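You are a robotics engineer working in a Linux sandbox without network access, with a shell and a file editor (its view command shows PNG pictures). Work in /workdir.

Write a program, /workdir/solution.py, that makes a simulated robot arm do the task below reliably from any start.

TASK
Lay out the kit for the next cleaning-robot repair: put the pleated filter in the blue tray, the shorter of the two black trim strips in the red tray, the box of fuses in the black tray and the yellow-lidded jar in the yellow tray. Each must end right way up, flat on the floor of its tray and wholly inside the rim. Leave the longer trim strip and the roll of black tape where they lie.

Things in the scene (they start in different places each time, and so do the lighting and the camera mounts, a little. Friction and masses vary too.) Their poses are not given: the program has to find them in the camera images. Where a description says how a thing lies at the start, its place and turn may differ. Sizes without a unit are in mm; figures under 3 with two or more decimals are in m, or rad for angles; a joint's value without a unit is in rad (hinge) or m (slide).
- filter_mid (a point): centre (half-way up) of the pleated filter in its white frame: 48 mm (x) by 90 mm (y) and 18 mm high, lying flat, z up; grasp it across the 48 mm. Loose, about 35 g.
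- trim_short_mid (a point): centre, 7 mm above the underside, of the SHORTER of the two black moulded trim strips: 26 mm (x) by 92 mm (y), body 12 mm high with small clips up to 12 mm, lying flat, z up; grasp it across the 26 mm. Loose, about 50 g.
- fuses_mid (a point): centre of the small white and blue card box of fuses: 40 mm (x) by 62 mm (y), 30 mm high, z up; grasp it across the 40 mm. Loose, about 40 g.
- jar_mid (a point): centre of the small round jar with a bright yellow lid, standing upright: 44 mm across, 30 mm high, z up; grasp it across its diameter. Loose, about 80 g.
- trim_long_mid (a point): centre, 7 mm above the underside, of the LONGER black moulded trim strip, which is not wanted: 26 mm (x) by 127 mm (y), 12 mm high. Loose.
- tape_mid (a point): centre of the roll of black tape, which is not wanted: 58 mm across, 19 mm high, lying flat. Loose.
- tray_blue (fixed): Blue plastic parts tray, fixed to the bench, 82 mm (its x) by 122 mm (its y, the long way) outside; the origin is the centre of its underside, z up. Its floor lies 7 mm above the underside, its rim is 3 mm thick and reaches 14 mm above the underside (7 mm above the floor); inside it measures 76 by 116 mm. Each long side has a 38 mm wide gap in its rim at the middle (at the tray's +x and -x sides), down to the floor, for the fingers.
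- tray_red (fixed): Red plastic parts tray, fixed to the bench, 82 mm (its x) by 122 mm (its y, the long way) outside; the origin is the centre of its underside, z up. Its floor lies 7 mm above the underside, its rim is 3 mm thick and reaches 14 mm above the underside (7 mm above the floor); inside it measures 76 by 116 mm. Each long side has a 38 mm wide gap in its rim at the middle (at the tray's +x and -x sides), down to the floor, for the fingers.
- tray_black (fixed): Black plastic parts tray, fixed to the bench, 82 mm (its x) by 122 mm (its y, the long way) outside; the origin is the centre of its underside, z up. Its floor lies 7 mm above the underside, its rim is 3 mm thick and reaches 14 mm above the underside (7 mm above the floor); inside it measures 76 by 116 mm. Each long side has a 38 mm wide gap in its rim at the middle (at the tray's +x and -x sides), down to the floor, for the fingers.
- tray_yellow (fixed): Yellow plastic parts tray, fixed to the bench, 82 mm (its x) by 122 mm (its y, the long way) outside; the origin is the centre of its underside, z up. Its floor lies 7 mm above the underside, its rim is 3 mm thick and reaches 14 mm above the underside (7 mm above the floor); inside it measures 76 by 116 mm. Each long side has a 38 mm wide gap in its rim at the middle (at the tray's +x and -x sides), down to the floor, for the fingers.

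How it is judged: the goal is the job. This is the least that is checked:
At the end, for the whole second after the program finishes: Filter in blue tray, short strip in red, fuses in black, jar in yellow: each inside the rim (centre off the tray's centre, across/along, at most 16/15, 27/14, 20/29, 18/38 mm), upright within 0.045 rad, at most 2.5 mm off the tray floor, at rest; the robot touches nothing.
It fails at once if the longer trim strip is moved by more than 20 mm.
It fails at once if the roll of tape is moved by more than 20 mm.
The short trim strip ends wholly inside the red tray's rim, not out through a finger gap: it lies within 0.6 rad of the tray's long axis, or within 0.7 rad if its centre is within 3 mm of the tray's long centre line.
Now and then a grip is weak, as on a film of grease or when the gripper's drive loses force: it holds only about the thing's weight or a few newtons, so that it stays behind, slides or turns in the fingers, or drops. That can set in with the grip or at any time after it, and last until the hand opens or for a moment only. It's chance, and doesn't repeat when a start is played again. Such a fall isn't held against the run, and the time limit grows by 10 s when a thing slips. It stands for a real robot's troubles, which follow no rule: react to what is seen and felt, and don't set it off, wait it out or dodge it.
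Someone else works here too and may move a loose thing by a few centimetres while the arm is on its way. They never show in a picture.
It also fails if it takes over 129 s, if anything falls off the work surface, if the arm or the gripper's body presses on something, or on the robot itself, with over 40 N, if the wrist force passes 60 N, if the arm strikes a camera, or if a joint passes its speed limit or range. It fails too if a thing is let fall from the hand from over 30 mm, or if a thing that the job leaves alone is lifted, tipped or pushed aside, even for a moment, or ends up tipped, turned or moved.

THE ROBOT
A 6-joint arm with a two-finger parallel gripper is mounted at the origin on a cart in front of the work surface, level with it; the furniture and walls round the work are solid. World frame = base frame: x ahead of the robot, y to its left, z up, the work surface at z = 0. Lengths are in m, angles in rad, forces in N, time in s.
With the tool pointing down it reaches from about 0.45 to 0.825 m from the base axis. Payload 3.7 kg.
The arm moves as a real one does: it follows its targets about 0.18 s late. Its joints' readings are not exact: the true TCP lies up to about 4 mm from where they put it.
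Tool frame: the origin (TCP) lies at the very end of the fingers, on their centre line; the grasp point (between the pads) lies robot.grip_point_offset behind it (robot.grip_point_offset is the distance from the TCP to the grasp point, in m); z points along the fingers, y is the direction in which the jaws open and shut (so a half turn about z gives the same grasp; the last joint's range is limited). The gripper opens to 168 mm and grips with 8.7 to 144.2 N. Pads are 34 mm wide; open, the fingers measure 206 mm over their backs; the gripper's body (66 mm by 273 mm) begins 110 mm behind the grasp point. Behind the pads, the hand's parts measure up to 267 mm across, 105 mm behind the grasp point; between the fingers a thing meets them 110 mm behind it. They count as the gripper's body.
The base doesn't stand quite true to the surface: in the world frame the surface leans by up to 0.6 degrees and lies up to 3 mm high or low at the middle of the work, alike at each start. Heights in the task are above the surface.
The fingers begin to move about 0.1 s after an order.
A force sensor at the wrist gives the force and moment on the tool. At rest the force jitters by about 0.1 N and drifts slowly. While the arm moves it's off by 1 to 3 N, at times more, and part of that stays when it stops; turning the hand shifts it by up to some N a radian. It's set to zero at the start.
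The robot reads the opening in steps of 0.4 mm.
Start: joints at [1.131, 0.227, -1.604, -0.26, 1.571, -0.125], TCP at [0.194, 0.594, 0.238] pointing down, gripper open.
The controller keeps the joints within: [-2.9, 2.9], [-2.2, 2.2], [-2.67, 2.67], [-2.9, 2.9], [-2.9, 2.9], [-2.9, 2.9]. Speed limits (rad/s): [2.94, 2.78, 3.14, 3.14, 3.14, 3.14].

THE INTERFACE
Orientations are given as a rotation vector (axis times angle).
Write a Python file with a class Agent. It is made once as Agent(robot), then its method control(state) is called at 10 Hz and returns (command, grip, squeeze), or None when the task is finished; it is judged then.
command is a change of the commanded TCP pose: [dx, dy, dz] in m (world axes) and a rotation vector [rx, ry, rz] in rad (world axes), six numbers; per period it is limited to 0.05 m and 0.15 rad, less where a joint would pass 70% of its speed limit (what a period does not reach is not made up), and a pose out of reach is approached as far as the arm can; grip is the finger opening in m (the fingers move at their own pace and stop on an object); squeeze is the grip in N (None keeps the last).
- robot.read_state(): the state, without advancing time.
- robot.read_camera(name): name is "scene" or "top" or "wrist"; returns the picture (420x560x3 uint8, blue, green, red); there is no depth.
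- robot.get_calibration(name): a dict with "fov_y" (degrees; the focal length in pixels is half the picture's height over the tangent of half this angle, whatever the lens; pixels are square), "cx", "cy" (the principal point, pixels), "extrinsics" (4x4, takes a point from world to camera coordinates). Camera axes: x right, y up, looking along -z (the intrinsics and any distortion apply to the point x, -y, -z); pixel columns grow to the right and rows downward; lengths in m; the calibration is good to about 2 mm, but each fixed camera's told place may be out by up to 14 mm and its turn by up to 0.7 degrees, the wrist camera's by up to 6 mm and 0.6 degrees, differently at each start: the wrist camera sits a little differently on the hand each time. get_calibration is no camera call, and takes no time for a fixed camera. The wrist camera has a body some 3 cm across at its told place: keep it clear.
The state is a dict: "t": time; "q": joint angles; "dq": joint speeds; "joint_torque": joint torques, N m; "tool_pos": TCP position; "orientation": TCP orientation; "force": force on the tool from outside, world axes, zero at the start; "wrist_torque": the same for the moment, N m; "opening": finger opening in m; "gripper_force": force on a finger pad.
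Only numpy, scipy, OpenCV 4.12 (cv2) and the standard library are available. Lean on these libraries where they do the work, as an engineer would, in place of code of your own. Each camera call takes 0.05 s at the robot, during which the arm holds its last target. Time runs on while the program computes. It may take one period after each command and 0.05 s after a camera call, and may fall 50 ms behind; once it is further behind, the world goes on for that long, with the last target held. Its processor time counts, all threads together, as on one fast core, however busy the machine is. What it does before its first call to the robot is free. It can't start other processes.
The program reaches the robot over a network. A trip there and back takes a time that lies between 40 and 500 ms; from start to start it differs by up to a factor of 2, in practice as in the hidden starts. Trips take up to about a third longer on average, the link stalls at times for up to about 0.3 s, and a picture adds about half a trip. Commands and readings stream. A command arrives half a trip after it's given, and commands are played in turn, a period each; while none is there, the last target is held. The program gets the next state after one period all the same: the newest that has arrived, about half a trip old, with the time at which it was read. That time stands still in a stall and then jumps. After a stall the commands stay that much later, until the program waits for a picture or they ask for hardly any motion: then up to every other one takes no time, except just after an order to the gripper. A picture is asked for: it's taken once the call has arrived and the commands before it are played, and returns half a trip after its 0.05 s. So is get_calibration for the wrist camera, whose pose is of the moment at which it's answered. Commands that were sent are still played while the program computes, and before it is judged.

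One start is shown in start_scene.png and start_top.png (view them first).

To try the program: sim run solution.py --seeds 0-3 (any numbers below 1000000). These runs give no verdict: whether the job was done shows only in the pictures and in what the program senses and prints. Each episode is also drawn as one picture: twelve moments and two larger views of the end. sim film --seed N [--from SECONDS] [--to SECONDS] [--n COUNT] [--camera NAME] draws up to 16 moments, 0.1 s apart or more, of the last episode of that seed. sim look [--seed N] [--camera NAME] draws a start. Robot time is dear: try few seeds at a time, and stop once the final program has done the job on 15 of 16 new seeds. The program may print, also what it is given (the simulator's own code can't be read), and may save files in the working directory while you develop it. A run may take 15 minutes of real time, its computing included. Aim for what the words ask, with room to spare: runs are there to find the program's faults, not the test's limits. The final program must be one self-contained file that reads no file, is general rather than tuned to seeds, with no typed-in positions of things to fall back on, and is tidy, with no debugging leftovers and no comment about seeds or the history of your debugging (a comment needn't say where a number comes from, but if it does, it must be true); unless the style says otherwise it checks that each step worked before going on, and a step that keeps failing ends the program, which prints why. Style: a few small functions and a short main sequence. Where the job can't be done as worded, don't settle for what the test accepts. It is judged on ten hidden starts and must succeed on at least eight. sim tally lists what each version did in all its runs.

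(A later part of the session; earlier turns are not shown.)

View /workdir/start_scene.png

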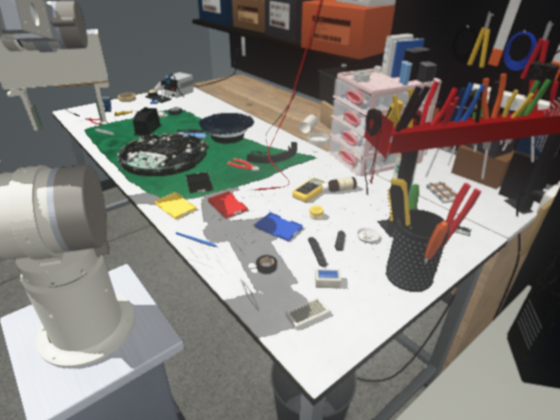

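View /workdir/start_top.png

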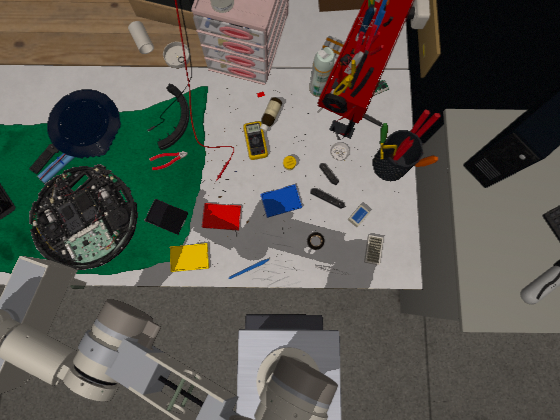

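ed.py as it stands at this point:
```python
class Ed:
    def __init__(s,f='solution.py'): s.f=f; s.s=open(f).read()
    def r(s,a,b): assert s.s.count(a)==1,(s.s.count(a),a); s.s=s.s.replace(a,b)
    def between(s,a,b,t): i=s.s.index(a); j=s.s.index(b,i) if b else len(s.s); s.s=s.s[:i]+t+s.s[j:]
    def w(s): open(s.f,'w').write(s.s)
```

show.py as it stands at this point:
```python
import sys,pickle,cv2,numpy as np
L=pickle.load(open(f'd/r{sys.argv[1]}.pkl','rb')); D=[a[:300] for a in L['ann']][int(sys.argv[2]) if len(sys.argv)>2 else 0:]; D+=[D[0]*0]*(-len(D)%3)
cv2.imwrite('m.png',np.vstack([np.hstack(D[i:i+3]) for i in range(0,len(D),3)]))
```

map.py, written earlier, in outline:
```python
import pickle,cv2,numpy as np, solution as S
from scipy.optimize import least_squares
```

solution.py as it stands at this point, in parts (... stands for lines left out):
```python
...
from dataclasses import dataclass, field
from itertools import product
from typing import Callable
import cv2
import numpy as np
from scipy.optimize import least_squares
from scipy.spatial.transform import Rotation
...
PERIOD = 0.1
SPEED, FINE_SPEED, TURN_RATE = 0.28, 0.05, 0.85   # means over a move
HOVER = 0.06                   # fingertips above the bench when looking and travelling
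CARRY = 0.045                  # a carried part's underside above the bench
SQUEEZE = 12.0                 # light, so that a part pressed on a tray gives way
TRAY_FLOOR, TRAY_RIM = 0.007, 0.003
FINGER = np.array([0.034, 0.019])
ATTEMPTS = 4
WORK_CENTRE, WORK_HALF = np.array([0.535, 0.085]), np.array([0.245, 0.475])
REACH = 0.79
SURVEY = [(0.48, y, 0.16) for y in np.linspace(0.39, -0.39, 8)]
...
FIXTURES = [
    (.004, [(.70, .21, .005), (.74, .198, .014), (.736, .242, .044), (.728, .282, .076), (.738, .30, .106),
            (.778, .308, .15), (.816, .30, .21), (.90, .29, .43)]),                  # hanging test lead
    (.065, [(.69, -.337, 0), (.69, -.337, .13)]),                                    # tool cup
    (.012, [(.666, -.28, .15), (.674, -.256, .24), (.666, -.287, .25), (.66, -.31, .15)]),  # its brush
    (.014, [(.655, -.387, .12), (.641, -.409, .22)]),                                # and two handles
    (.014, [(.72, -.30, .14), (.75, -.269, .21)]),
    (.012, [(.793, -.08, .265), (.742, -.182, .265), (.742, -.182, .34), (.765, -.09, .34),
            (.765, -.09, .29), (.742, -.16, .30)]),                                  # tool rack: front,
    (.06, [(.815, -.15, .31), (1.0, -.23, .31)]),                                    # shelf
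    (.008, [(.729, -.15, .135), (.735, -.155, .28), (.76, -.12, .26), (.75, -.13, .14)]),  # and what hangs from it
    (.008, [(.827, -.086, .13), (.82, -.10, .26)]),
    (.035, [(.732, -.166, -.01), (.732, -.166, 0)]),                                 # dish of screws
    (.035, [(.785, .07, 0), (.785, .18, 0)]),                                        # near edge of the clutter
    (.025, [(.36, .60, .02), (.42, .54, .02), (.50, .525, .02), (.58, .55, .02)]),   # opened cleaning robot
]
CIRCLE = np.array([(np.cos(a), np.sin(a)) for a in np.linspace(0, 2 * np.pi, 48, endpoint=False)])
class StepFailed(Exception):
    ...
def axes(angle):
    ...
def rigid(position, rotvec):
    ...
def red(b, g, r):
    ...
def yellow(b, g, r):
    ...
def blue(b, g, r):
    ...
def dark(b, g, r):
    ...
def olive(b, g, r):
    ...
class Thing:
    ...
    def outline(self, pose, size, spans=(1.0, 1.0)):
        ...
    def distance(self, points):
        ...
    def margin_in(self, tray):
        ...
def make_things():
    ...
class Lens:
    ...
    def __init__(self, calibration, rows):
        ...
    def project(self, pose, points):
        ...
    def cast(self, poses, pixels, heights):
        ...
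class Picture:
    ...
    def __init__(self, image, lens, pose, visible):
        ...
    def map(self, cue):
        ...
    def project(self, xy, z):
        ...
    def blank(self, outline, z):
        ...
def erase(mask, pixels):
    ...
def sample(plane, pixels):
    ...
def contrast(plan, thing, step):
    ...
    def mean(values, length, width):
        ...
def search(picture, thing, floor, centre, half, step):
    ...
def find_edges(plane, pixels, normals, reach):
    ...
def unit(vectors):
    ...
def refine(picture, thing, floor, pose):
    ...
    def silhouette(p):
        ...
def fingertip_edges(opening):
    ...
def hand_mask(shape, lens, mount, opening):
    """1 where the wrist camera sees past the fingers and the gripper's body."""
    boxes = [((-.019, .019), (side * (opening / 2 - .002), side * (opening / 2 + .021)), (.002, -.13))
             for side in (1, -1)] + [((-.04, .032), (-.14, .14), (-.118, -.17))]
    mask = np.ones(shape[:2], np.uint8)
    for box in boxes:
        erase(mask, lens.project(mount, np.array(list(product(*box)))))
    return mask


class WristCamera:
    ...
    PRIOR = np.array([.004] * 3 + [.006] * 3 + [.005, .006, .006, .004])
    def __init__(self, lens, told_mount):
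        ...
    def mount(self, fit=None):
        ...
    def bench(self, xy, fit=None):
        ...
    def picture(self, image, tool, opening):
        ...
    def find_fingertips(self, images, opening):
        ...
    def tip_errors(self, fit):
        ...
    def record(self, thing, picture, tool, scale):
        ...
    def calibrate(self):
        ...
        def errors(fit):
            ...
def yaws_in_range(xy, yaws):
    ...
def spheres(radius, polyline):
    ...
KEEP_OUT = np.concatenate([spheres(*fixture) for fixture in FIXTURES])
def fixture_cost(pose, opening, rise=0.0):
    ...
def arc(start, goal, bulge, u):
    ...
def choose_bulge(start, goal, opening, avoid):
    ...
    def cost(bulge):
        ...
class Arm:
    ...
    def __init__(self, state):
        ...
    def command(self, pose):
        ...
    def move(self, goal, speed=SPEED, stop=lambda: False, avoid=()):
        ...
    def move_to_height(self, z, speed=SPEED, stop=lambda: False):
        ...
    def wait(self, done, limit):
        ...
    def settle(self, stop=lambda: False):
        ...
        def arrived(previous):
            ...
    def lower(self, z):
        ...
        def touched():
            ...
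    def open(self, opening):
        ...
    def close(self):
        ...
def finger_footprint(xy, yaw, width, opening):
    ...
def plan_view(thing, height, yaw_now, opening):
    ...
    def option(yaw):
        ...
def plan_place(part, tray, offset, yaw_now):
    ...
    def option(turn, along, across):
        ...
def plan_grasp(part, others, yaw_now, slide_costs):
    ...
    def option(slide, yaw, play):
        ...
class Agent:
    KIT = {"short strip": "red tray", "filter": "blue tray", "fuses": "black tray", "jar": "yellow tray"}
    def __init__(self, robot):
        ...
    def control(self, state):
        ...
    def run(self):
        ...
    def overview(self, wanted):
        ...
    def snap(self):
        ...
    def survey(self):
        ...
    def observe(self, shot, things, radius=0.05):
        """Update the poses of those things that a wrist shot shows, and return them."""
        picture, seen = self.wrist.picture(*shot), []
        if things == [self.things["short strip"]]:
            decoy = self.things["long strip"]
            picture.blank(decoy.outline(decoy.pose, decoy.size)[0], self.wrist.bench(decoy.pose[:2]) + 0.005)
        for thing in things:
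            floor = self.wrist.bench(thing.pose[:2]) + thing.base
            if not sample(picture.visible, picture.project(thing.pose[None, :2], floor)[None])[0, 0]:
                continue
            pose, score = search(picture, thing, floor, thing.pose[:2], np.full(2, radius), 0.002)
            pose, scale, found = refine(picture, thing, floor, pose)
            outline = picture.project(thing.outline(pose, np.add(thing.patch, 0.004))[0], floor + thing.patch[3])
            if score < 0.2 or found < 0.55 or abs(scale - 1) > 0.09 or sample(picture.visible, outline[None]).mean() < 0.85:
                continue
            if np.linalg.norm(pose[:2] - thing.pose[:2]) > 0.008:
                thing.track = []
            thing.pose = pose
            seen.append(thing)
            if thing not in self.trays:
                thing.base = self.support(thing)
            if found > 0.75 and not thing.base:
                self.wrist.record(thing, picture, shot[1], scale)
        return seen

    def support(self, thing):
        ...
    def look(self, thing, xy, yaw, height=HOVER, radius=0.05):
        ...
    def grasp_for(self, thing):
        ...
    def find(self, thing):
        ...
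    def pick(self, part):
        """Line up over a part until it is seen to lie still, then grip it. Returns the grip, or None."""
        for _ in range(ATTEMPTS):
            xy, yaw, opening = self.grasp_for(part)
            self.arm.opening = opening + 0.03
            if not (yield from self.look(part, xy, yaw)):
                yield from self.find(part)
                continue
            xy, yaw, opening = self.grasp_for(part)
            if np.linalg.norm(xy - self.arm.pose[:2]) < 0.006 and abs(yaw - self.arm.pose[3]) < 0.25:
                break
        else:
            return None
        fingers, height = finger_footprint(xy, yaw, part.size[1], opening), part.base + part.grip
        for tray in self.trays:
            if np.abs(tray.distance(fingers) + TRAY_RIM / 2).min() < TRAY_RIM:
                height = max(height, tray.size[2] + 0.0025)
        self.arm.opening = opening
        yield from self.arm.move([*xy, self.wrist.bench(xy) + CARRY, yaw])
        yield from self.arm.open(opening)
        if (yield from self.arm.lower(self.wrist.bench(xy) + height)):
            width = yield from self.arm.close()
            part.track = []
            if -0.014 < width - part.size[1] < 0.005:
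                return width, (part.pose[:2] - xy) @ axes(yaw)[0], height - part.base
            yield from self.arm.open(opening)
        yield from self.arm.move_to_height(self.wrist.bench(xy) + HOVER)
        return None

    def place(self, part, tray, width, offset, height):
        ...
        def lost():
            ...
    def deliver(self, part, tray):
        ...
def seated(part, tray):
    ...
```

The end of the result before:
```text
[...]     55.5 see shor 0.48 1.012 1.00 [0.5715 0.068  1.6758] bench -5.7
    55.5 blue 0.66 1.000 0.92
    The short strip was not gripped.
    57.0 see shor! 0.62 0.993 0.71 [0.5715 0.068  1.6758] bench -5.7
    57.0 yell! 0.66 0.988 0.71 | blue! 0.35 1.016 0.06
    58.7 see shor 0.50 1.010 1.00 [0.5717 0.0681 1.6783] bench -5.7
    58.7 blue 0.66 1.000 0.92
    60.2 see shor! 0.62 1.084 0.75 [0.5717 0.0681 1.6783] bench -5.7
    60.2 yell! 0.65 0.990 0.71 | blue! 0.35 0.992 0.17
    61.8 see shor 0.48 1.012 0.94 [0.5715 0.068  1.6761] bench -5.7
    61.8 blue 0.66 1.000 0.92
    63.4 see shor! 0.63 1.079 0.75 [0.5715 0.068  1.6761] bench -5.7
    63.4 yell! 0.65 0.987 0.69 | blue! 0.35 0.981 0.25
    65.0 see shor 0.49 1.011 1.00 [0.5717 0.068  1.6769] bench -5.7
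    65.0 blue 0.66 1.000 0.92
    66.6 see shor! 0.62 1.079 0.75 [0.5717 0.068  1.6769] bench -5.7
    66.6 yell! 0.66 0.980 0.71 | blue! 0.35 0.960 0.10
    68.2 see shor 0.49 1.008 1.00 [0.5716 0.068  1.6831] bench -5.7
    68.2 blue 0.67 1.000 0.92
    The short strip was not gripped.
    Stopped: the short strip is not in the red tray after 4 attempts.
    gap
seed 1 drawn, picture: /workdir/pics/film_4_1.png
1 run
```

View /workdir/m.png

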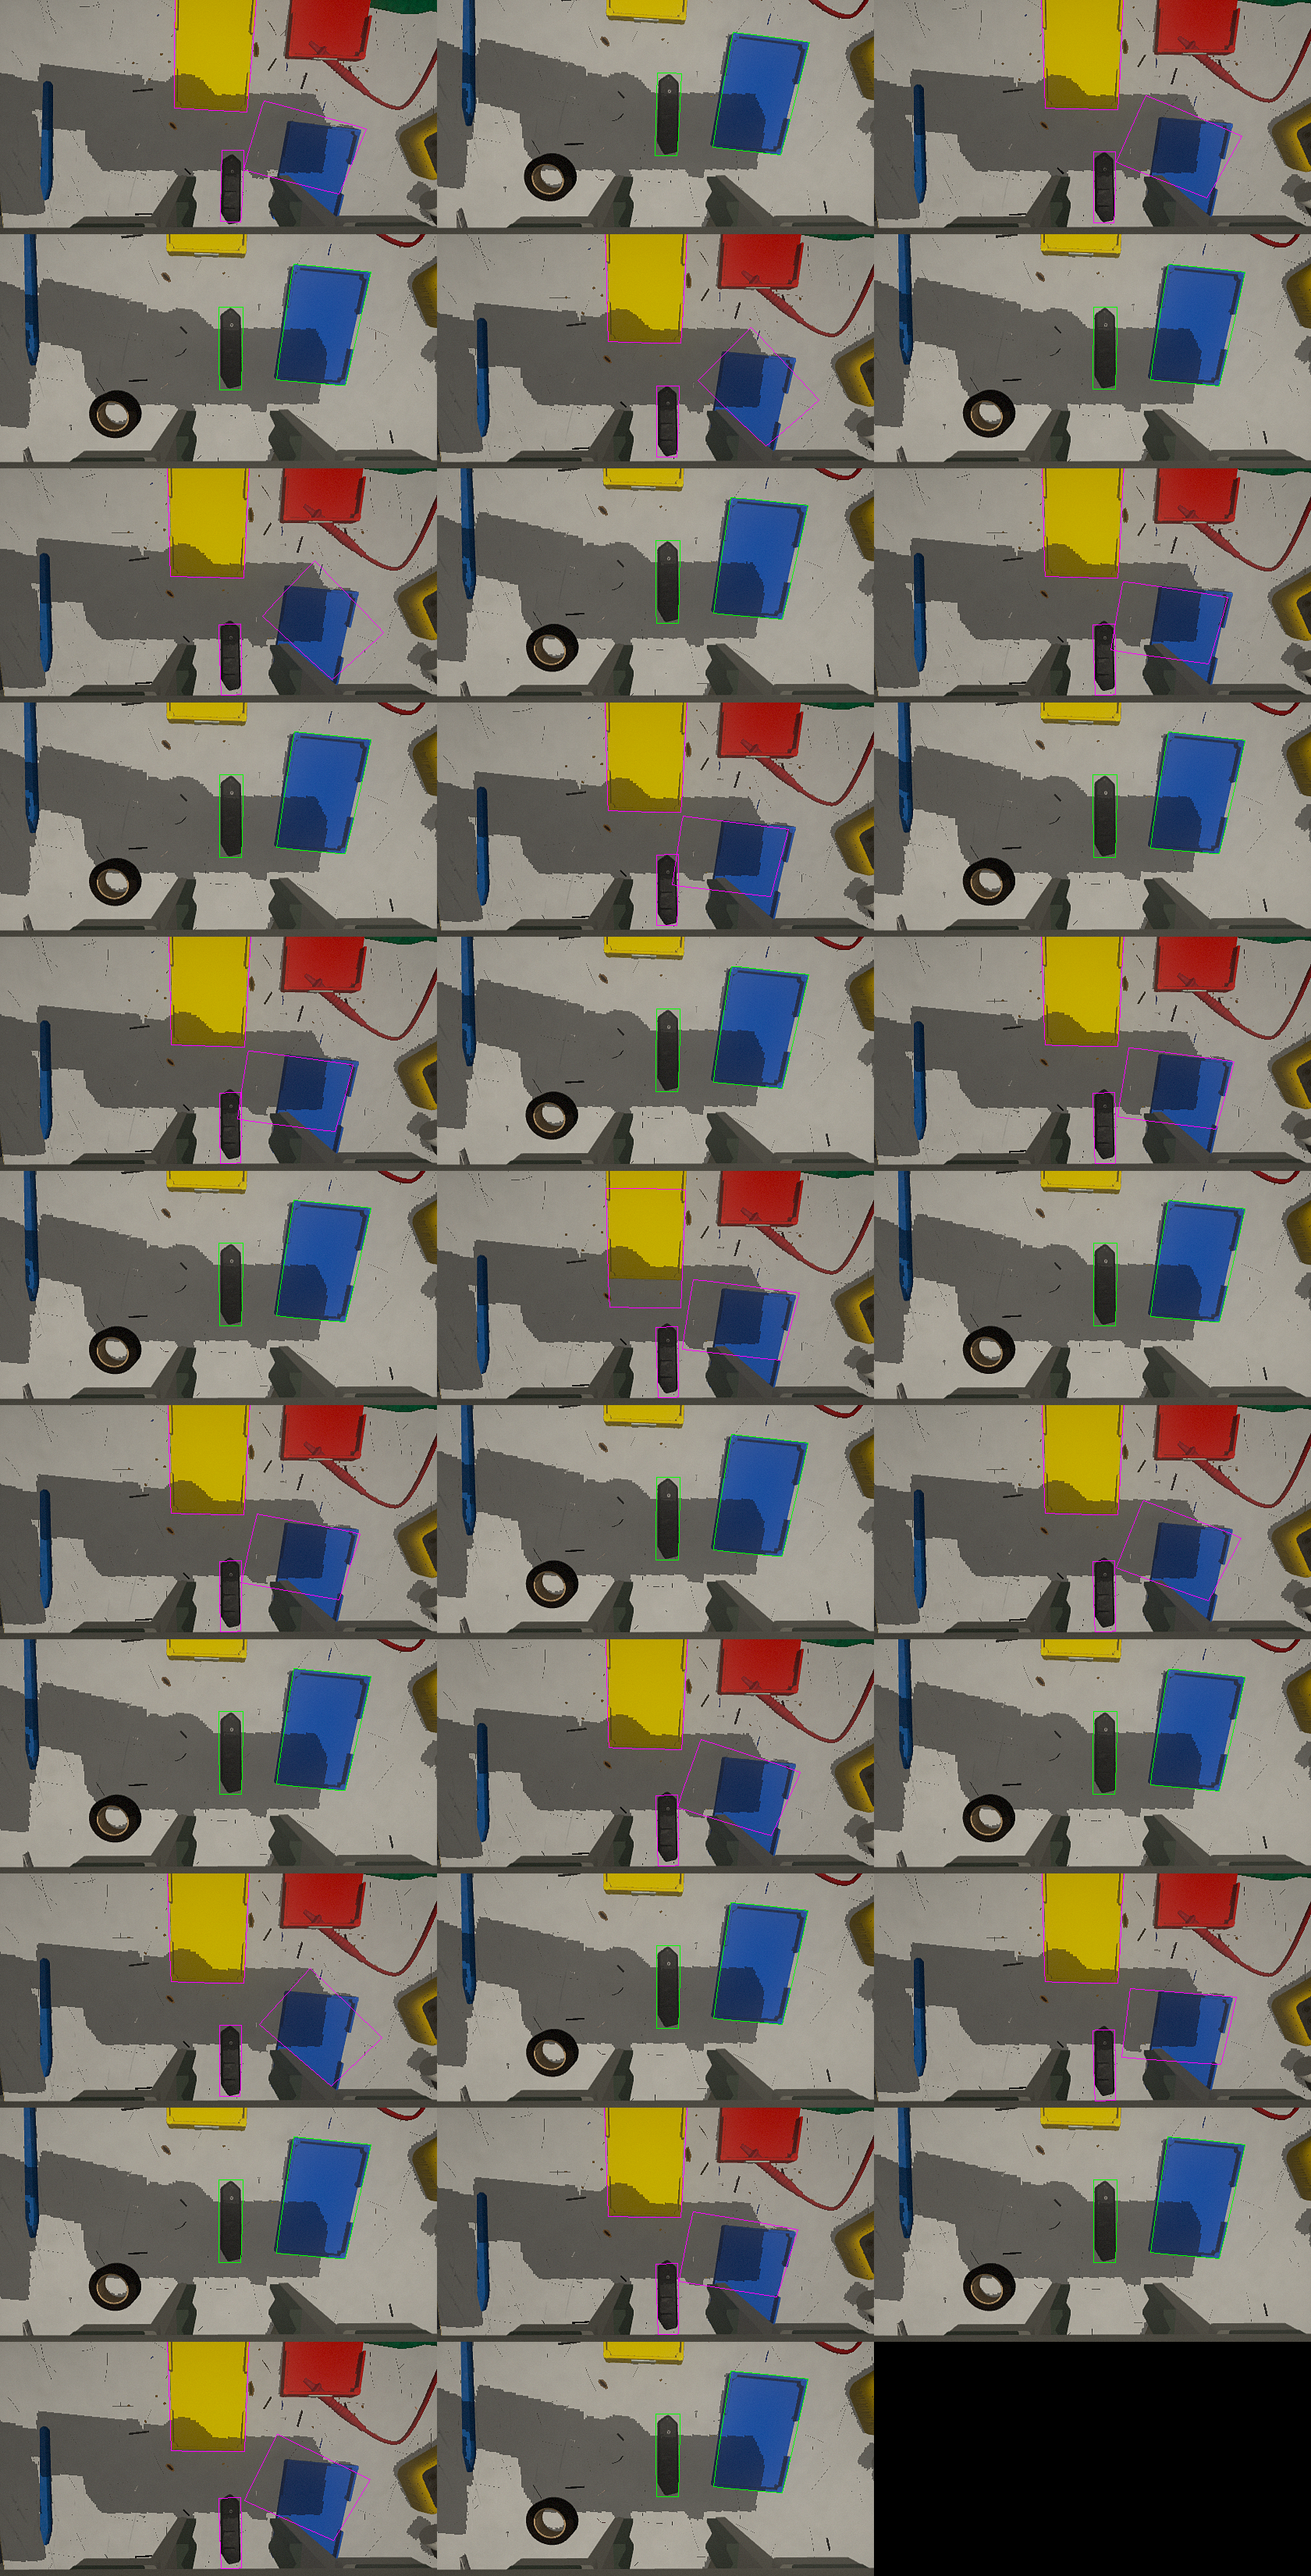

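```bash
cd /workdir; python3 - <<'E'
from ed import Ed
e=Ed()
e.between('''            xy, yaw, opening = self.grasp_for(part)
            self.arm.opening = opening + 0.03''',"        fingers, height =",'''            expected, yaw = part.pose[:2], self.grasp_for(part)[1]
            self.arm.opening = part.size[1] + 0.05
            if not (yield from self.look(part, expected - max(0.0, part.size[0] / 2 - 0.03) * axes(yaw)[0], yaw)):
                yield from self.find(part)
            if np.linalg.norm(part.pose[:2] - expected) < 0.006:
                break
        else:
            return None
        xy, yaw, opening = self.grasp_for(part)
''')
e.r("            pose, score = search(picture, thing, floor, thing.pose[:2], np.full(2, radius), 0.002)\n",
"            half = np.full(2, 0.004 if thing in self.trays and thing.track else radius)\n            pose, score = search(picture, thing, floor, thing.pose[:2], half, 0.002)\n")
e.r("(-.04, .032)","(-.04, .031)");e.r("(-.118, -.17)","(-.12, -.17)")
e.w()
E
cat > go.sh <<'E'
(cat solution.py; echo VERB=${V:-0}; cat log.py) > dev.py; sim run dev.py --seeds $1
E
sh go.sh 1; python3 show.py 275716 8
```

View /workdir/m.png

```text
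seed 1: ran (87.51 s, 3.36 s of it while the program computed)
  peaks (forces smoothed over 0.04 s; joint_speed as a share of its limit): {'wrist_N': 16.24, 'joint_speed': 0.51}
  printed:
    id 275716
    14.2 fit [ 4.6  2.7  1.   2.1  1.3 -3.6 -5.4 -2.4 -6.2 -1.5] tip 0.17 [1, 1, 2, 2, 1, 2, 2, 2, 2, 3]
    18.3 see shor 0.59 1.007 1.00 [0.5726 0.0695 1.7211] bench -5.4
    21.7 grip short strip [ 0.0217 -0.0184  0.0045]
    26.5 FORCE [-3.8072 -0.6302  5.9647] [0.6359 0.312  0.0095]
    26.6 FORCE [-4.2522 -0.9402  5.3745] [0.6359 0.312  0.0095]
    26.7 FORCE [-4.3324 -0.9148  5.2862] [0.6359 0.312  0.0095]
    26.8 FORCE [-4.5505 -1.1697  5.466 ] [0.6359 0.312  0.0095]
    26.8 FORCE [-4.5505 -1.1697  5.466 ] [0.6359 0.312  0.0095]
    29.3 see shor 0.79 1.009 1.00 [0.6442 0.2948 2.0216] bench -6.8
    29.3 OK short strip [1.9 1.7] 0.35
    32.3 see filt 0.57 0.981 1.00 [ 0.4748 -0.1879  1.5147] bench -3.5
    35.6 grip filter [0.0479 0.     0.007 ]
    40.2 FORCE [-0.5247  0.9339  5.493 ] [0.6684 0.1026 0.0106]
    40.3 FORCE [-0.9373  0.7294  5.838 ] [0.6685 0.1026 0.0106]
    40.4 FORCE [-1.2846  0.4864  6.2178] [0.6686 0.1026 0.0106]
    40.5 FORCE [-1.2818  0.473   6.4809] [0.6686 0.1026 0.0106]
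    42.3 see filt 0.24 1.043 0.90 [0.6676 0.1023 1.571 ] bench -5.4
    42.3 OK filter [-0.3  0.5] -0.01
    45.5 see fuse 0.84 1.007 1.00 [ 0.6727 -0.0776  2.9262] bench -4.1
    48.6 grip fuses [0.04   0.0124 0.012 ]
    54.1 FORCE [-2.3391  0.6966  4.5563] [0.3465 0.4477 0.0124]
    54.2 FORCE [-3.3636  0.7638  7.055 ] [0.3467 0.4479 0.0124]
    54.3 FORCE [-3.404   0.9595  6.8529] [0.3468 0.448  0.0124]
    54.4 FORCE [-3.4044  1.005   6.7864] [0.3468 0.4481 0.0124]
    54.5 FORCE [-3.7961  0.9949  7.0599] [0.3468 0.4481 0.0124]
    56.6 see fuse 0.81 1.008 1.00 [0.3469 0.4355 1.5375] bench -7.8
    56.6 OK fuses [ 0.2 -0.8] -0.00
    60.7 see jar 0.85 0.994 1.00 [ 0.3481 -0.3036 -0.0538] bench -3.3
    63.8 grip jar [0.0434 0.     0.014 ]
    69.0 FORCE [-5.2398  1.2317 14.2493] [0.5318 0.2234 0.0169]
    69.0 FORCE [-5.5164  0.9416 15.8   ] [0.5322 0.2235 0.0168]
    69.2 FORCE [-5.4864  0.9269 16.2165] [0.5323 0.2235 0.0168]
    69.2 FORCE [-5.5597  1.0218 16.1804] [0.5323 0.2235 0.0168]
    69.3 FORCE [-5.8437  0.8036 16.6174] [0.5323 0.2235 0.0168]
    71.1 see jar! 0.20 1.012 0.35 [ 0.5311  0.2231 -1.4935] bench -6.5
    72.7 see jar! 0.20 1.007 0.33 [ 0.5311  0.2231 -1.4935] bench -6.6
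    80.4 see jar! 0.17 0.971 0.33 [0.496 0.277 0.   ] bench -7.0
    82.0 see jar! 0.22 1.060 0.40 [0.496 0.277 0.   ] bench -7.0
    Stopped: the jar can't be found lying the right way up.
    gap -12.0 45.1583
seed 1 drawn, picture: /workdir/pics/film_5_1.png
1 run
```

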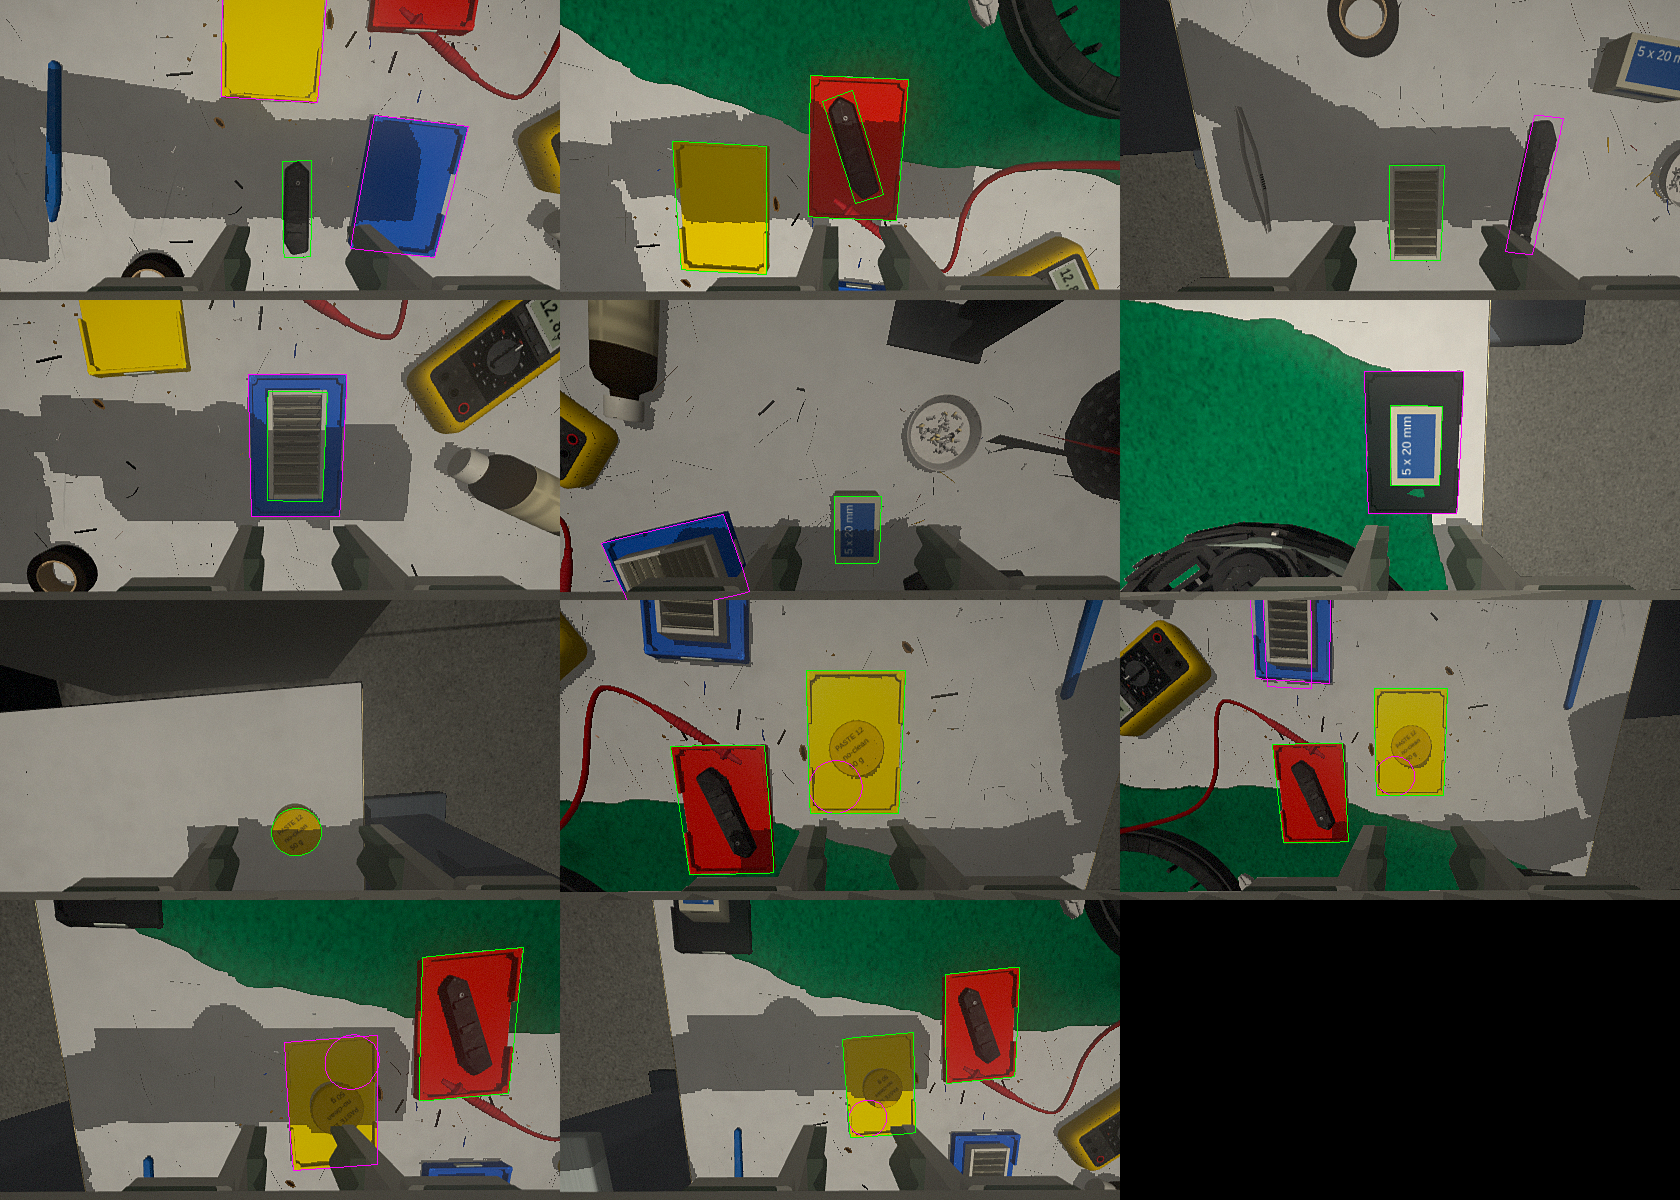

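```bash
cd /workdir; cp d/r275716.pkl d/s1b.pkl; python3 - <<'E'
import pickle,numpy as np
np.set_printoptions(precision=4,suppress=True,linewidth=200)
L=pickle.load(open('d/s1b.pkl','rb'))
for st,p,o in L['st']:
    t=st['t']
    if 20.2<t<22 or 25.6<t<27.3 or 62.5<t<64 or 68.3<t<69.6: print('%.2f'%t,st['tool_pos'],p[:3],st['force'].round(1),st['wrist_torque'].round(2),round(st['gripper_force'],1),round(st['opening'],4),round(o,4))
E
cat > stats.py <<'E'
from map import *
import os
im0,c=D['top']; c=dict(c,extrinsics=np.linalg.inv(C['top'][1]))
if not os.path.exists('d/lay.pkl'):
  sift=cv2.SIFT_create(contrastThreshold=.02); m=np.zeros((420,560),'u1'); m[60:285,0:410]=1;m[:105,300:]=0
  k0,d0=sift.detectAndCompute(im0,m); out={}
  class Rb:
    def read_camera(s,n): return s.im
    def get_calibration(s,n): return c
  for i in range(1,32):
    im=cv2.imread(f'pics/look_{i}.png' if i!=7 else 'start_top.png'); k,d=sift.detectAndCompute(im,None)
    ms=[a for a,b in cv2.BFMatcher().knnMatch(d0,d,2) if a.distance<.75*b.distance]
    H,_=cv2.estimateAffine2D(np.array([k[a.trainIdx].pt for a in ms]),np.array([k0[a.queryIdx].pt for a in ms]),ransacReprojThreshold=2)
    r=Rb(); r.im=cv2.warpAffine(im,H,(560,420),flags=cv2.INTER_CUBIC)
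    A=S.Agent.__new__(S.Agent);A.robot=r;A.things=S.make_things();A.overview(A.things.values()); out[i if i<7 else i-1 if i>7 else 0]={k:t.pose for k,t in A.things.items()}
  pickle.dump(out,open('d/lay.pkl','wb'))
gap=lambda *a:round(30*(1-(S.fixture_cost(*a)/50)**(1/3)))
for sd,P in pickle.load(open('d/lay.pkl','rb')).items():
    for k in T:T[k].pose=P[k]
    for n,tr in S.Agent.KIT.items():
        p=T[n];tr=T[tr]; sc={0.:0} if p.round else {s:200*s+S.plan_place(p,tr,s,0.)[0] for s in p.size[0]*np.array([0,.1,.2])}
        xy,yaw,op=S.plan_grasp(p,[x for x in T.values() if x is not p],1.57,sc); off=(p.pose[:2]-xy)@S.axes(yaw)[0]
        _,xy2,y2=S.plan_place(p,tr,off,yaw)
        g=[gap([*xy,p.grip,yaw],op,r) for r in (.055,.025,0)]+[gap([*xy2,.016,y2],p.size[1]+.01,.045)]
        if min(g)<22 or abs(off)>.001: print(sd,n,p.pose,round(yaw,2),g,'off',round(off,3),tr.pose,round(np.sin(y2-tr.pose[2]),2))
E
python3 stats.py
```

```text
20.22 [0.5691 0.0878 0.007 ] [0.5699 0.0877 0.0022] [ 0.   1.2 -0.4] [ 0.01  0.01 -0.01] 0.0 0.0441 0.044
20.30 [0.5693 0.0878 0.0054] [0.5699 0.0877 0.0007] [ 0.4  0.7 -1. ] [ 0.01  0.01 -0.  ] 0.0 0.0441 0.044
20.39 [0.5699 0.0878 0.0051] [ 0.5699  0.0877 -0.0004] [0.9 0.8 0.1] [ 0.02  0.   -0.01] 0.0 0.0441 0.044
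20.52 [0.5705 0.0877 0.0044] [ 0.5699  0.0877 -0.0008] [0.7 0.8 0.5] [ 0.02  0.01 -0.01] 0.0 0.0441 0.044
20.62 [0.5703 0.0877 0.0028] [ 0.5699  0.0877 -0.0008] [ 0.4 -0.  -0.1] [ 0.02 -0.   -0.01] 0.0 0.0441 0.044
20.72 [0.57   0.0878 0.0009] [ 0.5699  0.0877 -0.0008] [0.5 0.4 0.5] [ 0.02 -0.   -0.  ] 0.0 0.0441 0.044
20.81 [ 0.5698  0.0879 -0.0003] [ 0.5699  0.0877 -0.0008] [0.4 0.3 0.1] [ 0.02  0.   -0.01] 0.0 0.0441 0.044
20.91 [ 0.5698  0.0879 -0.0008] [ 0.5699  0.0877 -0.0008] [ 0.3  0.4 -0.3] [ 0.03  0.01 -0.02] 0.0 0.0441 0.044
21.02 [ 0.5699  0.0879 -0.0008] [ 0.5699  0.0879 -0.0008] [0.6 0.5 0.1] [ 0.01 -0.   -0.01] 0.0 0.0441 0.0
21.11 [ 0.57    0.0879 -0.0008] [ 0.5699  0.0879 -0.0008] [ 0.6  0.4 -0. ] [ 0.02  0.   -0.  ] 0.0 0.0441 0.0
21.21 [ 0.57    0.0879 -0.0008] [ 0.5699  0.0879 -0.0008] [0.7 0.5 0.1] [ 0.02  0.01 -0.01] 0.0 0.0441 0.0
21.31 [ 0.57    0.0879 -0.0008] [ 0.5699  0.0879 -0.0008] [0.7 0.4 0. ] [ 0.02  0.01 -0.02] 0.0 0.0408 0.0
21.42 [ 0.57    0.0878 -0.0009] [ 0.5699  0.0879 -0.0008] [0.7 0.6 0.2] [ 0.01  0.01 -0.02] 0.0 0.0258 0.0
21.50 [ 0.5699  0.0878 -0.0009] [ 0.5699  0.0879 -0.0008] [ 0.4  0.6 -0.1] [ 0.03 -0.01 -0.01] 11.2 0.0217 0.0
21.60 [ 0.5699  0.0878 -0.0009] [ 0.5699  0.0879 -0.0008] [ 0.6  0.6 -0.3] [ 0.02 -0.02 -0.01] 11.2 0.0217 0.0
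21.71 [ 0.5699  0.0879 -0.001 ] [0.5699 0.0879 0.0005] [ 0.5  0.5 -0.1] [-0.   -0.   -0.01] 11.2 0.0217 0.0
21.82 [ 0.5699  0.0879 -0.0009] [0.5699 0.0879 0.0044] [0.9 0.6 0. ] [-0.   -0.01 -0.01] 11.2 0.0217 0.0
21.91 [ 0.5699  0.0879 -0.0009] [0.5699 0.0879 0.0104] [ 0.7  0.5 -0.3] [ 0.    0.   -0.01] 11.2 0.0217 0.0
25.62 [0.6356 0.3117 0.0221] [0.6359 0.3117 0.0141] [ 0.9  1.2 -1.4] [ 0.02  0.01 -0.01] 11.2 0.0217 0.0
25.71 [0.6352 0.3116 0.0174] [0.6359 0.3117 0.0129] [ 1.5  1.  -1.5] [ 0.03  0.01 -0.03] 11.2 0.0217 0.0
25.81 [0.6353 0.3117 0.0153] [0.6359 0.3117 0.0116] [ 0.5  1.5 -1. ] [ 0.03  0.02 -0.01] 11.2 0.0217 0.0
25.90 [0.6359 0.3119 0.0151] [0.6359 0.3117 0.0104] [ 0.7  1.7 -0.6] [ 0.04  0.01 -0.02] 11.2 0.0217 0.0
26.01 [0.6363 0.3121 0.0149] [0.6359 0.3117 0.0095] [ 1.   1.3 -0.1] [ 0.03 -0.   -0.01] 11.2 0.0217 0.0
26.11 [0.6362 0.3121 0.0136] [0.6359 0.3117 0.0092] [ 1.1  1.1 -0.7] [ 0.02  0.02 -0.02] 11.2 0.0217 0.0
26.21 [0.6359 0.312  0.0119] [0.6359 0.3117 0.0092] [ 1.3  1.8 -0.8] [ 0.03  0.03 -0.02] 11.2 0.0217 0.0
26.29 [0.6358 0.312  0.0107] [0.6359 0.3117 0.0092] [ 1.1  1.1 -0.8] [ 0.02  0.01 -0.02] 11.2 0.0217 0.0
26.42 [0.6358 0.3119 0.0096] [0.6359 0.3117 0.0092] [-0.3  0.5  2.4] [-0.09  0.37  0.  ] 12.6 0.0217 0.0
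26.51 [0.6359 0.312  0.0095] [0.6359 0.3117 0.0092] [-3.8 -0.6  6. ] [-0.49  1.47  0.03] 12.2 0.0217 0.0
26.61 [0.6359 0.312  0.0095] [0.6359 0.3117 0.0092] [-4.3 -0.9  5.4] [-0.53  1.58  0.04] 11.8 0.0217 0.032
26.72 [0.6359 0.312  0.0095] [0.6359 0.3117 0.0092] [-4.3 -0.9  5.3] [-0.56  1.64  0.04] 11.6 0.0217 0.032
26.80 [0.6359 0.312  0.0095] [0.6359 0.3117 0.0092] [-4.6 -1.2  5.5] [-0.55  1.65  0.04] 11.6 0.0217 0.032
26.80 [0.6359 0.312  0.0095] [0.6359 0.3117 0.0092] [-4.6 -1.2  5.5] [-0.55  1.65  0.04] 11.6 0.0217 0.032
27.02 [0.6362 0.3122 0.0096] [0.6359 0.3117 0.0134] [3.  2.3 2.3] [ 0.3  -0.55 -0.04] 1.2 0.0314 0.032
27.11 [0.6362 0.3122 0.0096] [0.6359 0.3117 0.0244] [3.5 2.4 2.9] [ 0.39 -0.71 -0.05] 1.6 0.0318 0.032
27.21 [0.6362 0.3122 0.0096] [0.6359 0.3117 0.038 ] [4.1 2.6 3.2] [ 0.44 -0.82 -0.07] 1.8 0.0318 0.032
62.53 [ 0.3481 -0.3046  0.0155] [ 0.3481 -0.3036  0.0101] [-2.1  2.4  0.7] [-0.01 -0.   -0.05] 0.0 0.0621 0.062
62.64 [ 0.3481 -0.3046  0.0143] [ 0.3481 -0.3036  0.0098] [-2.1  2.4 -0. ] [ 0.03 -0.   -0.05] 0.0 0.0621 0.062
62.75 [ 0.3478 -0.3042  0.0125] [ 0.3481 -0.3036  0.0098] [-1.9  2.2 -0.5] [ 0.03  0.   -0.04] 0.0 0.0621 0.062
62.84 [ 0.3477 -0.3041  0.0112] [ 0.3481 -0.3036  0.0098] [-1.5  2.3 -0.4] [ 0.03  0.01 -0.03] 0.0 0.0621 0.062
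62.94 [ 0.3476 -0.304   0.0103] [ 0.3481 -0.3036  0.0098] [-1.9  2.5 -0.1] [ 0.02  0.   -0.04] 0.0 0.0621 0.062
63.05 [ 0.3476 -0.304   0.0098] [ 0.3481 -0.3036  0.0098] [-1.6  2.3 -0.2] [ 0.03  0.   -0.04] 0.0 0.0621 0.062
63.14 [ 0.3477 -0.3041  0.0098] [ 0.3477 -0.3041  0.0098] [-1.7  2.5 -0.3] [ 0.03  0.   -0.05] 0.0 0.0621 0.0
63.24 [ 0.3478 -0.3042  0.0099] [ 0.3477 -0.3041  0.0098] [-1.5  2.4 -0.2] [ 0.03 -0.01 -0.04] 0.0 0.0621 0.0
63.33 [ 0.3478 -0.3042  0.0099] [ 0.3477 -0.3041  0.0098] [-1.7  2.3 -0.1] [ 0.03 -0.01 -0.03] 0.0 0.0621 0.0
63.42 [ 0.3478 -0.3042  0.0098] [ 0.3477 -0.3041  0.0098] [-1.8  2.5 -0.1] [ 0.04  0.01 -0.05] 0.0 0.061 0.0
63.55 [ 0.3477 -0.3041  0.0098] [ 0.3477 -0.3041  0.0098] [-1.8  2.4 -0.3] [ 0.02  0.   -0.05] 0.0 0.0453 0.0
63.63 [ 0.3478 -0.3041  0.0098] [ 0.3477 -0.3041  0.0098] [-1.4  2.7  0.4] [ 0.1  -0.   -0.05] 12.0 0.0434 0.0
63.75 [ 0.3478 -0.3041  0.0098] [ 0.3477 -0.3041  0.0098] [-1.6  2.5  0.5] [ 0.12 -0.01 -0.05] 12.0 0.0434 0.0
63.83 [ 0.3478 -0.3041  0.0098] [ 0.3477 -0.3041  0.0112] [-1.5  2.8  0.5] [ 0.1   0.01 -0.04] 12.0 0.0434 0.0
63.94 [ 0.3478 -0.3041  0.0098] [ 0.3477 -0.3041  0.0151] [-1.6  2.6  0.4] [ 0.1  -0.   -0.05] 12.0 0.0434 0.0
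68.35 [0.5304 0.2229 0.0234] [0.5316 0.2218 0.0185] [-2.2  2.3 -1.5] [ 0.    0.02 -0.05] 12.0 0.0434 0.0
68.45 [0.5307 0.223  0.0216] [0.5316 0.2218 0.017 ] [-1.9  2.1 -1.3] [ 0.01  0.03 -0.04] 12.0 0.0434 0.0
68.54 [0.5312 0.2232 0.0214] [0.5316 0.2218 0.0159] [-2.1  2.1 -0.8] [-0.    0.01 -0.03] 12.0 0.0434 0.0
68.62 [0.5316 0.2233 0.021 ] [0.5316 0.2218 0.0155] [-2.   2.3 -0.3] [-0.01  0.01 -0.05] 12.0 0.0434 0.0
68.74 [0.5315 0.2233 0.0193] [0.5316 0.2218 0.0155] [-2.3  1.9 -0.6] [ 0.01  0.01 -0.05] 12.0 0.0434 0.0
68.84 [0.5312 0.2232 0.0174] [0.5316 0.2218 0.0155] [-2.5  1.9 -0.8] [-0.    0.02 -0.05] 12.0 0.0434 0.0
68.95 [0.5318 0.2234 0.0169] [0.5316 0.2218 0.0155] [-5.2  1.2 14.2] [-0.23  0.99 -0.04] 12.0 0.0434 0.0
69.05 [0.5322 0.2235 0.0168] [0.5316 0.2218 0.0155] [-5.5  0.9 15.8] [-0.26  1.11 -0.04] 12.0 0.0434 0.0
69.15 [0.5323 0.2235 0.0168] [0.5316 0.2218 0.0155] [-5.5  0.9 16.2] [-0.25  1.12 -0.03] 12.0 0.0434 0.05
69.24 [0.5323 0.2235 0.0168] [0.5316 0.2218 0.0155] [-5.6  1.  16.2] [-0.26  1.14 -0.03] 12.0 0.0434 0.05
69.35 [0.5323 0.2235 0.0168] [0.5316 0.2218 0.0155] [-5.8  0.8 16.6] [-0.27  1.21 -0.05] 12.0 0.0434 0.05
69.45 [0.5321 0.2235 0.0165] [0.5316 0.2218 0.0155] [-2.2  1.6  1.4] [-0.01  0.01 -0.04] 0.0 0.0464 0.05
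69.54 [0.5316 0.2233 0.0158] [0.5316 0.2218 0.021 ] [-2.5  2.7  0.4] [-0.01  0.03 -0.06] 0.0 0.0494 0.05
top [ 0.005  0.005 -0.007  0.001 -0.009  0.001] [ 0.2  -0.65 -0.05  0.2  -0.05  0.75 -0.05 -0.25  0.9  -1.05  0.05  0.55  0.1   0.15 -0.15  0.35 -0.15 -0.05 -0.25 -0.4 ]
scene [-0.001  0.003 -0.017 -0.008  0.005 -0.002] [ 1.2   0.2  -0.15 -0.15 -0.05  0.05  0.05 -0.1   0.75 -0.45  0.2  -0.05 -0.1   0.25 -0.55 -0.   -0.3  -0.   -0.3   0.3 ]
1 short strip [0.57  0.068 1.702] 1.7 [30, 30, 30, 27] off -0.009 [0.643 0.289 1.571] 0.35
1 fuses [ 0.669 -0.075  2.88 ] -0.26 [-4, 4, 15, 30] off 0.012 [0.346 0.433 1.571] -0.0
3 short strip [ 0.583 -0.159  1.178] 1.18 [7, 7, 9, 30] off 0.0 [0.602 0.085 1.702] 0.0
5 jar [ 0.625 -0.218  0.   ] -0.47 [0, 0, 0, 24] off 0.0 [0.613 0.328 1.309] -0.35
6 short strip [ 0.616 -0.102  0.393] 0.39 [15, 15, 15, 30] off 0.0 [0.529 0.43  1.963] -0.0
0 short strip [ 0.656 -0.132  0.654] 0.65 [1, 1, 6, 30] off 0.009 [0.505 0.223 1.571] 0.0
7 filter [ 0.599 -0.125  1.963] 1.96 [20, 23, 30, 26] off -0.018 [0.599 0.313 1.309] 0.09
10 short strip [ 0.634 -0.137  2.88 ] -0.26 [9, 9, 9, 30] off 0.018 [0.531 0.125 1.44 ] -0.0
10 filter [ 0.617 -0.016  0.916] 0.92 [18, 21, 26, 30] off 0.018 [0.479 0.41  1.309] 0.0
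10 fuses [ 0.469 -0.326  1.178] 1.18 [24, 24, 24, 28] off 0.012 [0.602 0.297 1.44 ] -0.18
13 short strip [ 0.522 -0.292  0.654] 0.65 [15, 15, 15, 30] off 0.018 [0.614 0.111 1.178] 0.0
13 filter [ 0.438 -0.212  0.654] 0.65 [30, 30, 30, 17] off 0.018 [0.637 0.316 1.571] -0.18
13 fuses [0.677 0.024 1.047] 1.05 [7, 7, 9, 30] off -0.012 [0.401 0.205 1.963] 0.0
14 filter [ 0.527 -0.311  2.749] -0.39 [21, 21, 21, 30] off 0.0 [0.626 0.057 1.833] -0.0
14 jar [ 0.643 -0.218  0.   ] -0.47 [-8, -8, -8, 30] off 0.0 [0.567 0.207 1.702] -0.0
15 filter [ 0.499 -0.095  1.178] 1.18 [30, 30, 30, 30] off -0.009 [0.51  0.409 1.309] 0.0
15 jar [ 0.643 -0.146  0.   ] 0.71 [2, 2, 2, 25] off 0.0 [0.61  0.27  1.833] -0.35
16 filter [ 0.608 -0.082  1.047] 1.05 [-6, -6, -6, 30] off 0.0 [0.42  0.051 1.178] 0.0
18 filter [ 0.601 -0.095  2.225] 2.23 [30, 30, 30, 25] off -0.018 [0.679 0.046 1.571] 0.0
19 filter [ 0.575 -0.152  1.702] 1.7 [8, 8, 8, 30] off 0.0 [0.538 0.223 1.571] 0.0
20 fuses [ 0.631 -0.03   0.654] 0.65 [9, 10, 10, 30] off 0.012 [0.594 0.374 1.702] 0.0
23 fuses [ 0.673 -0.083  1.571] 1.57 [-14, -12, -4, 30] off -0.012 [0.532 0.409 1.571] 0.0
24 short strip [ 0.526 -0.105  2.487] -0.65 [30, 30, 30, 30] off 0.018 [0.391 0.346 1.44 ] -0.0
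25 short strip [ 0.658 -0.05   2.749] -0.39 [21, 27, 30, 30] off 0.018 [0.673 0.057 1.178] -0.0
25 jar [ 0.637 -0.14   0.   ] 0.71 [2, 2, 2, 30] off 0.0 [0.569 0.374 1.833] 0.0
26 filter [ 0.56  -0.245  1.702] 1.7 [-2, -2, -2, 30] off -0.018 [0.394 0.397 1.571] 0.0
28 short strip [ 0.709 -0.065  1.702] 1.7 [-10, -10, -10, 30] off -0.018 [0.528 0.326 1.309] 0.0
30 short strip [ 0.673 -0.036  0.262] 0.26 [1, 1, 1, 30] off 0.018 [0.448 0.299 1.44 ] 0.0
```

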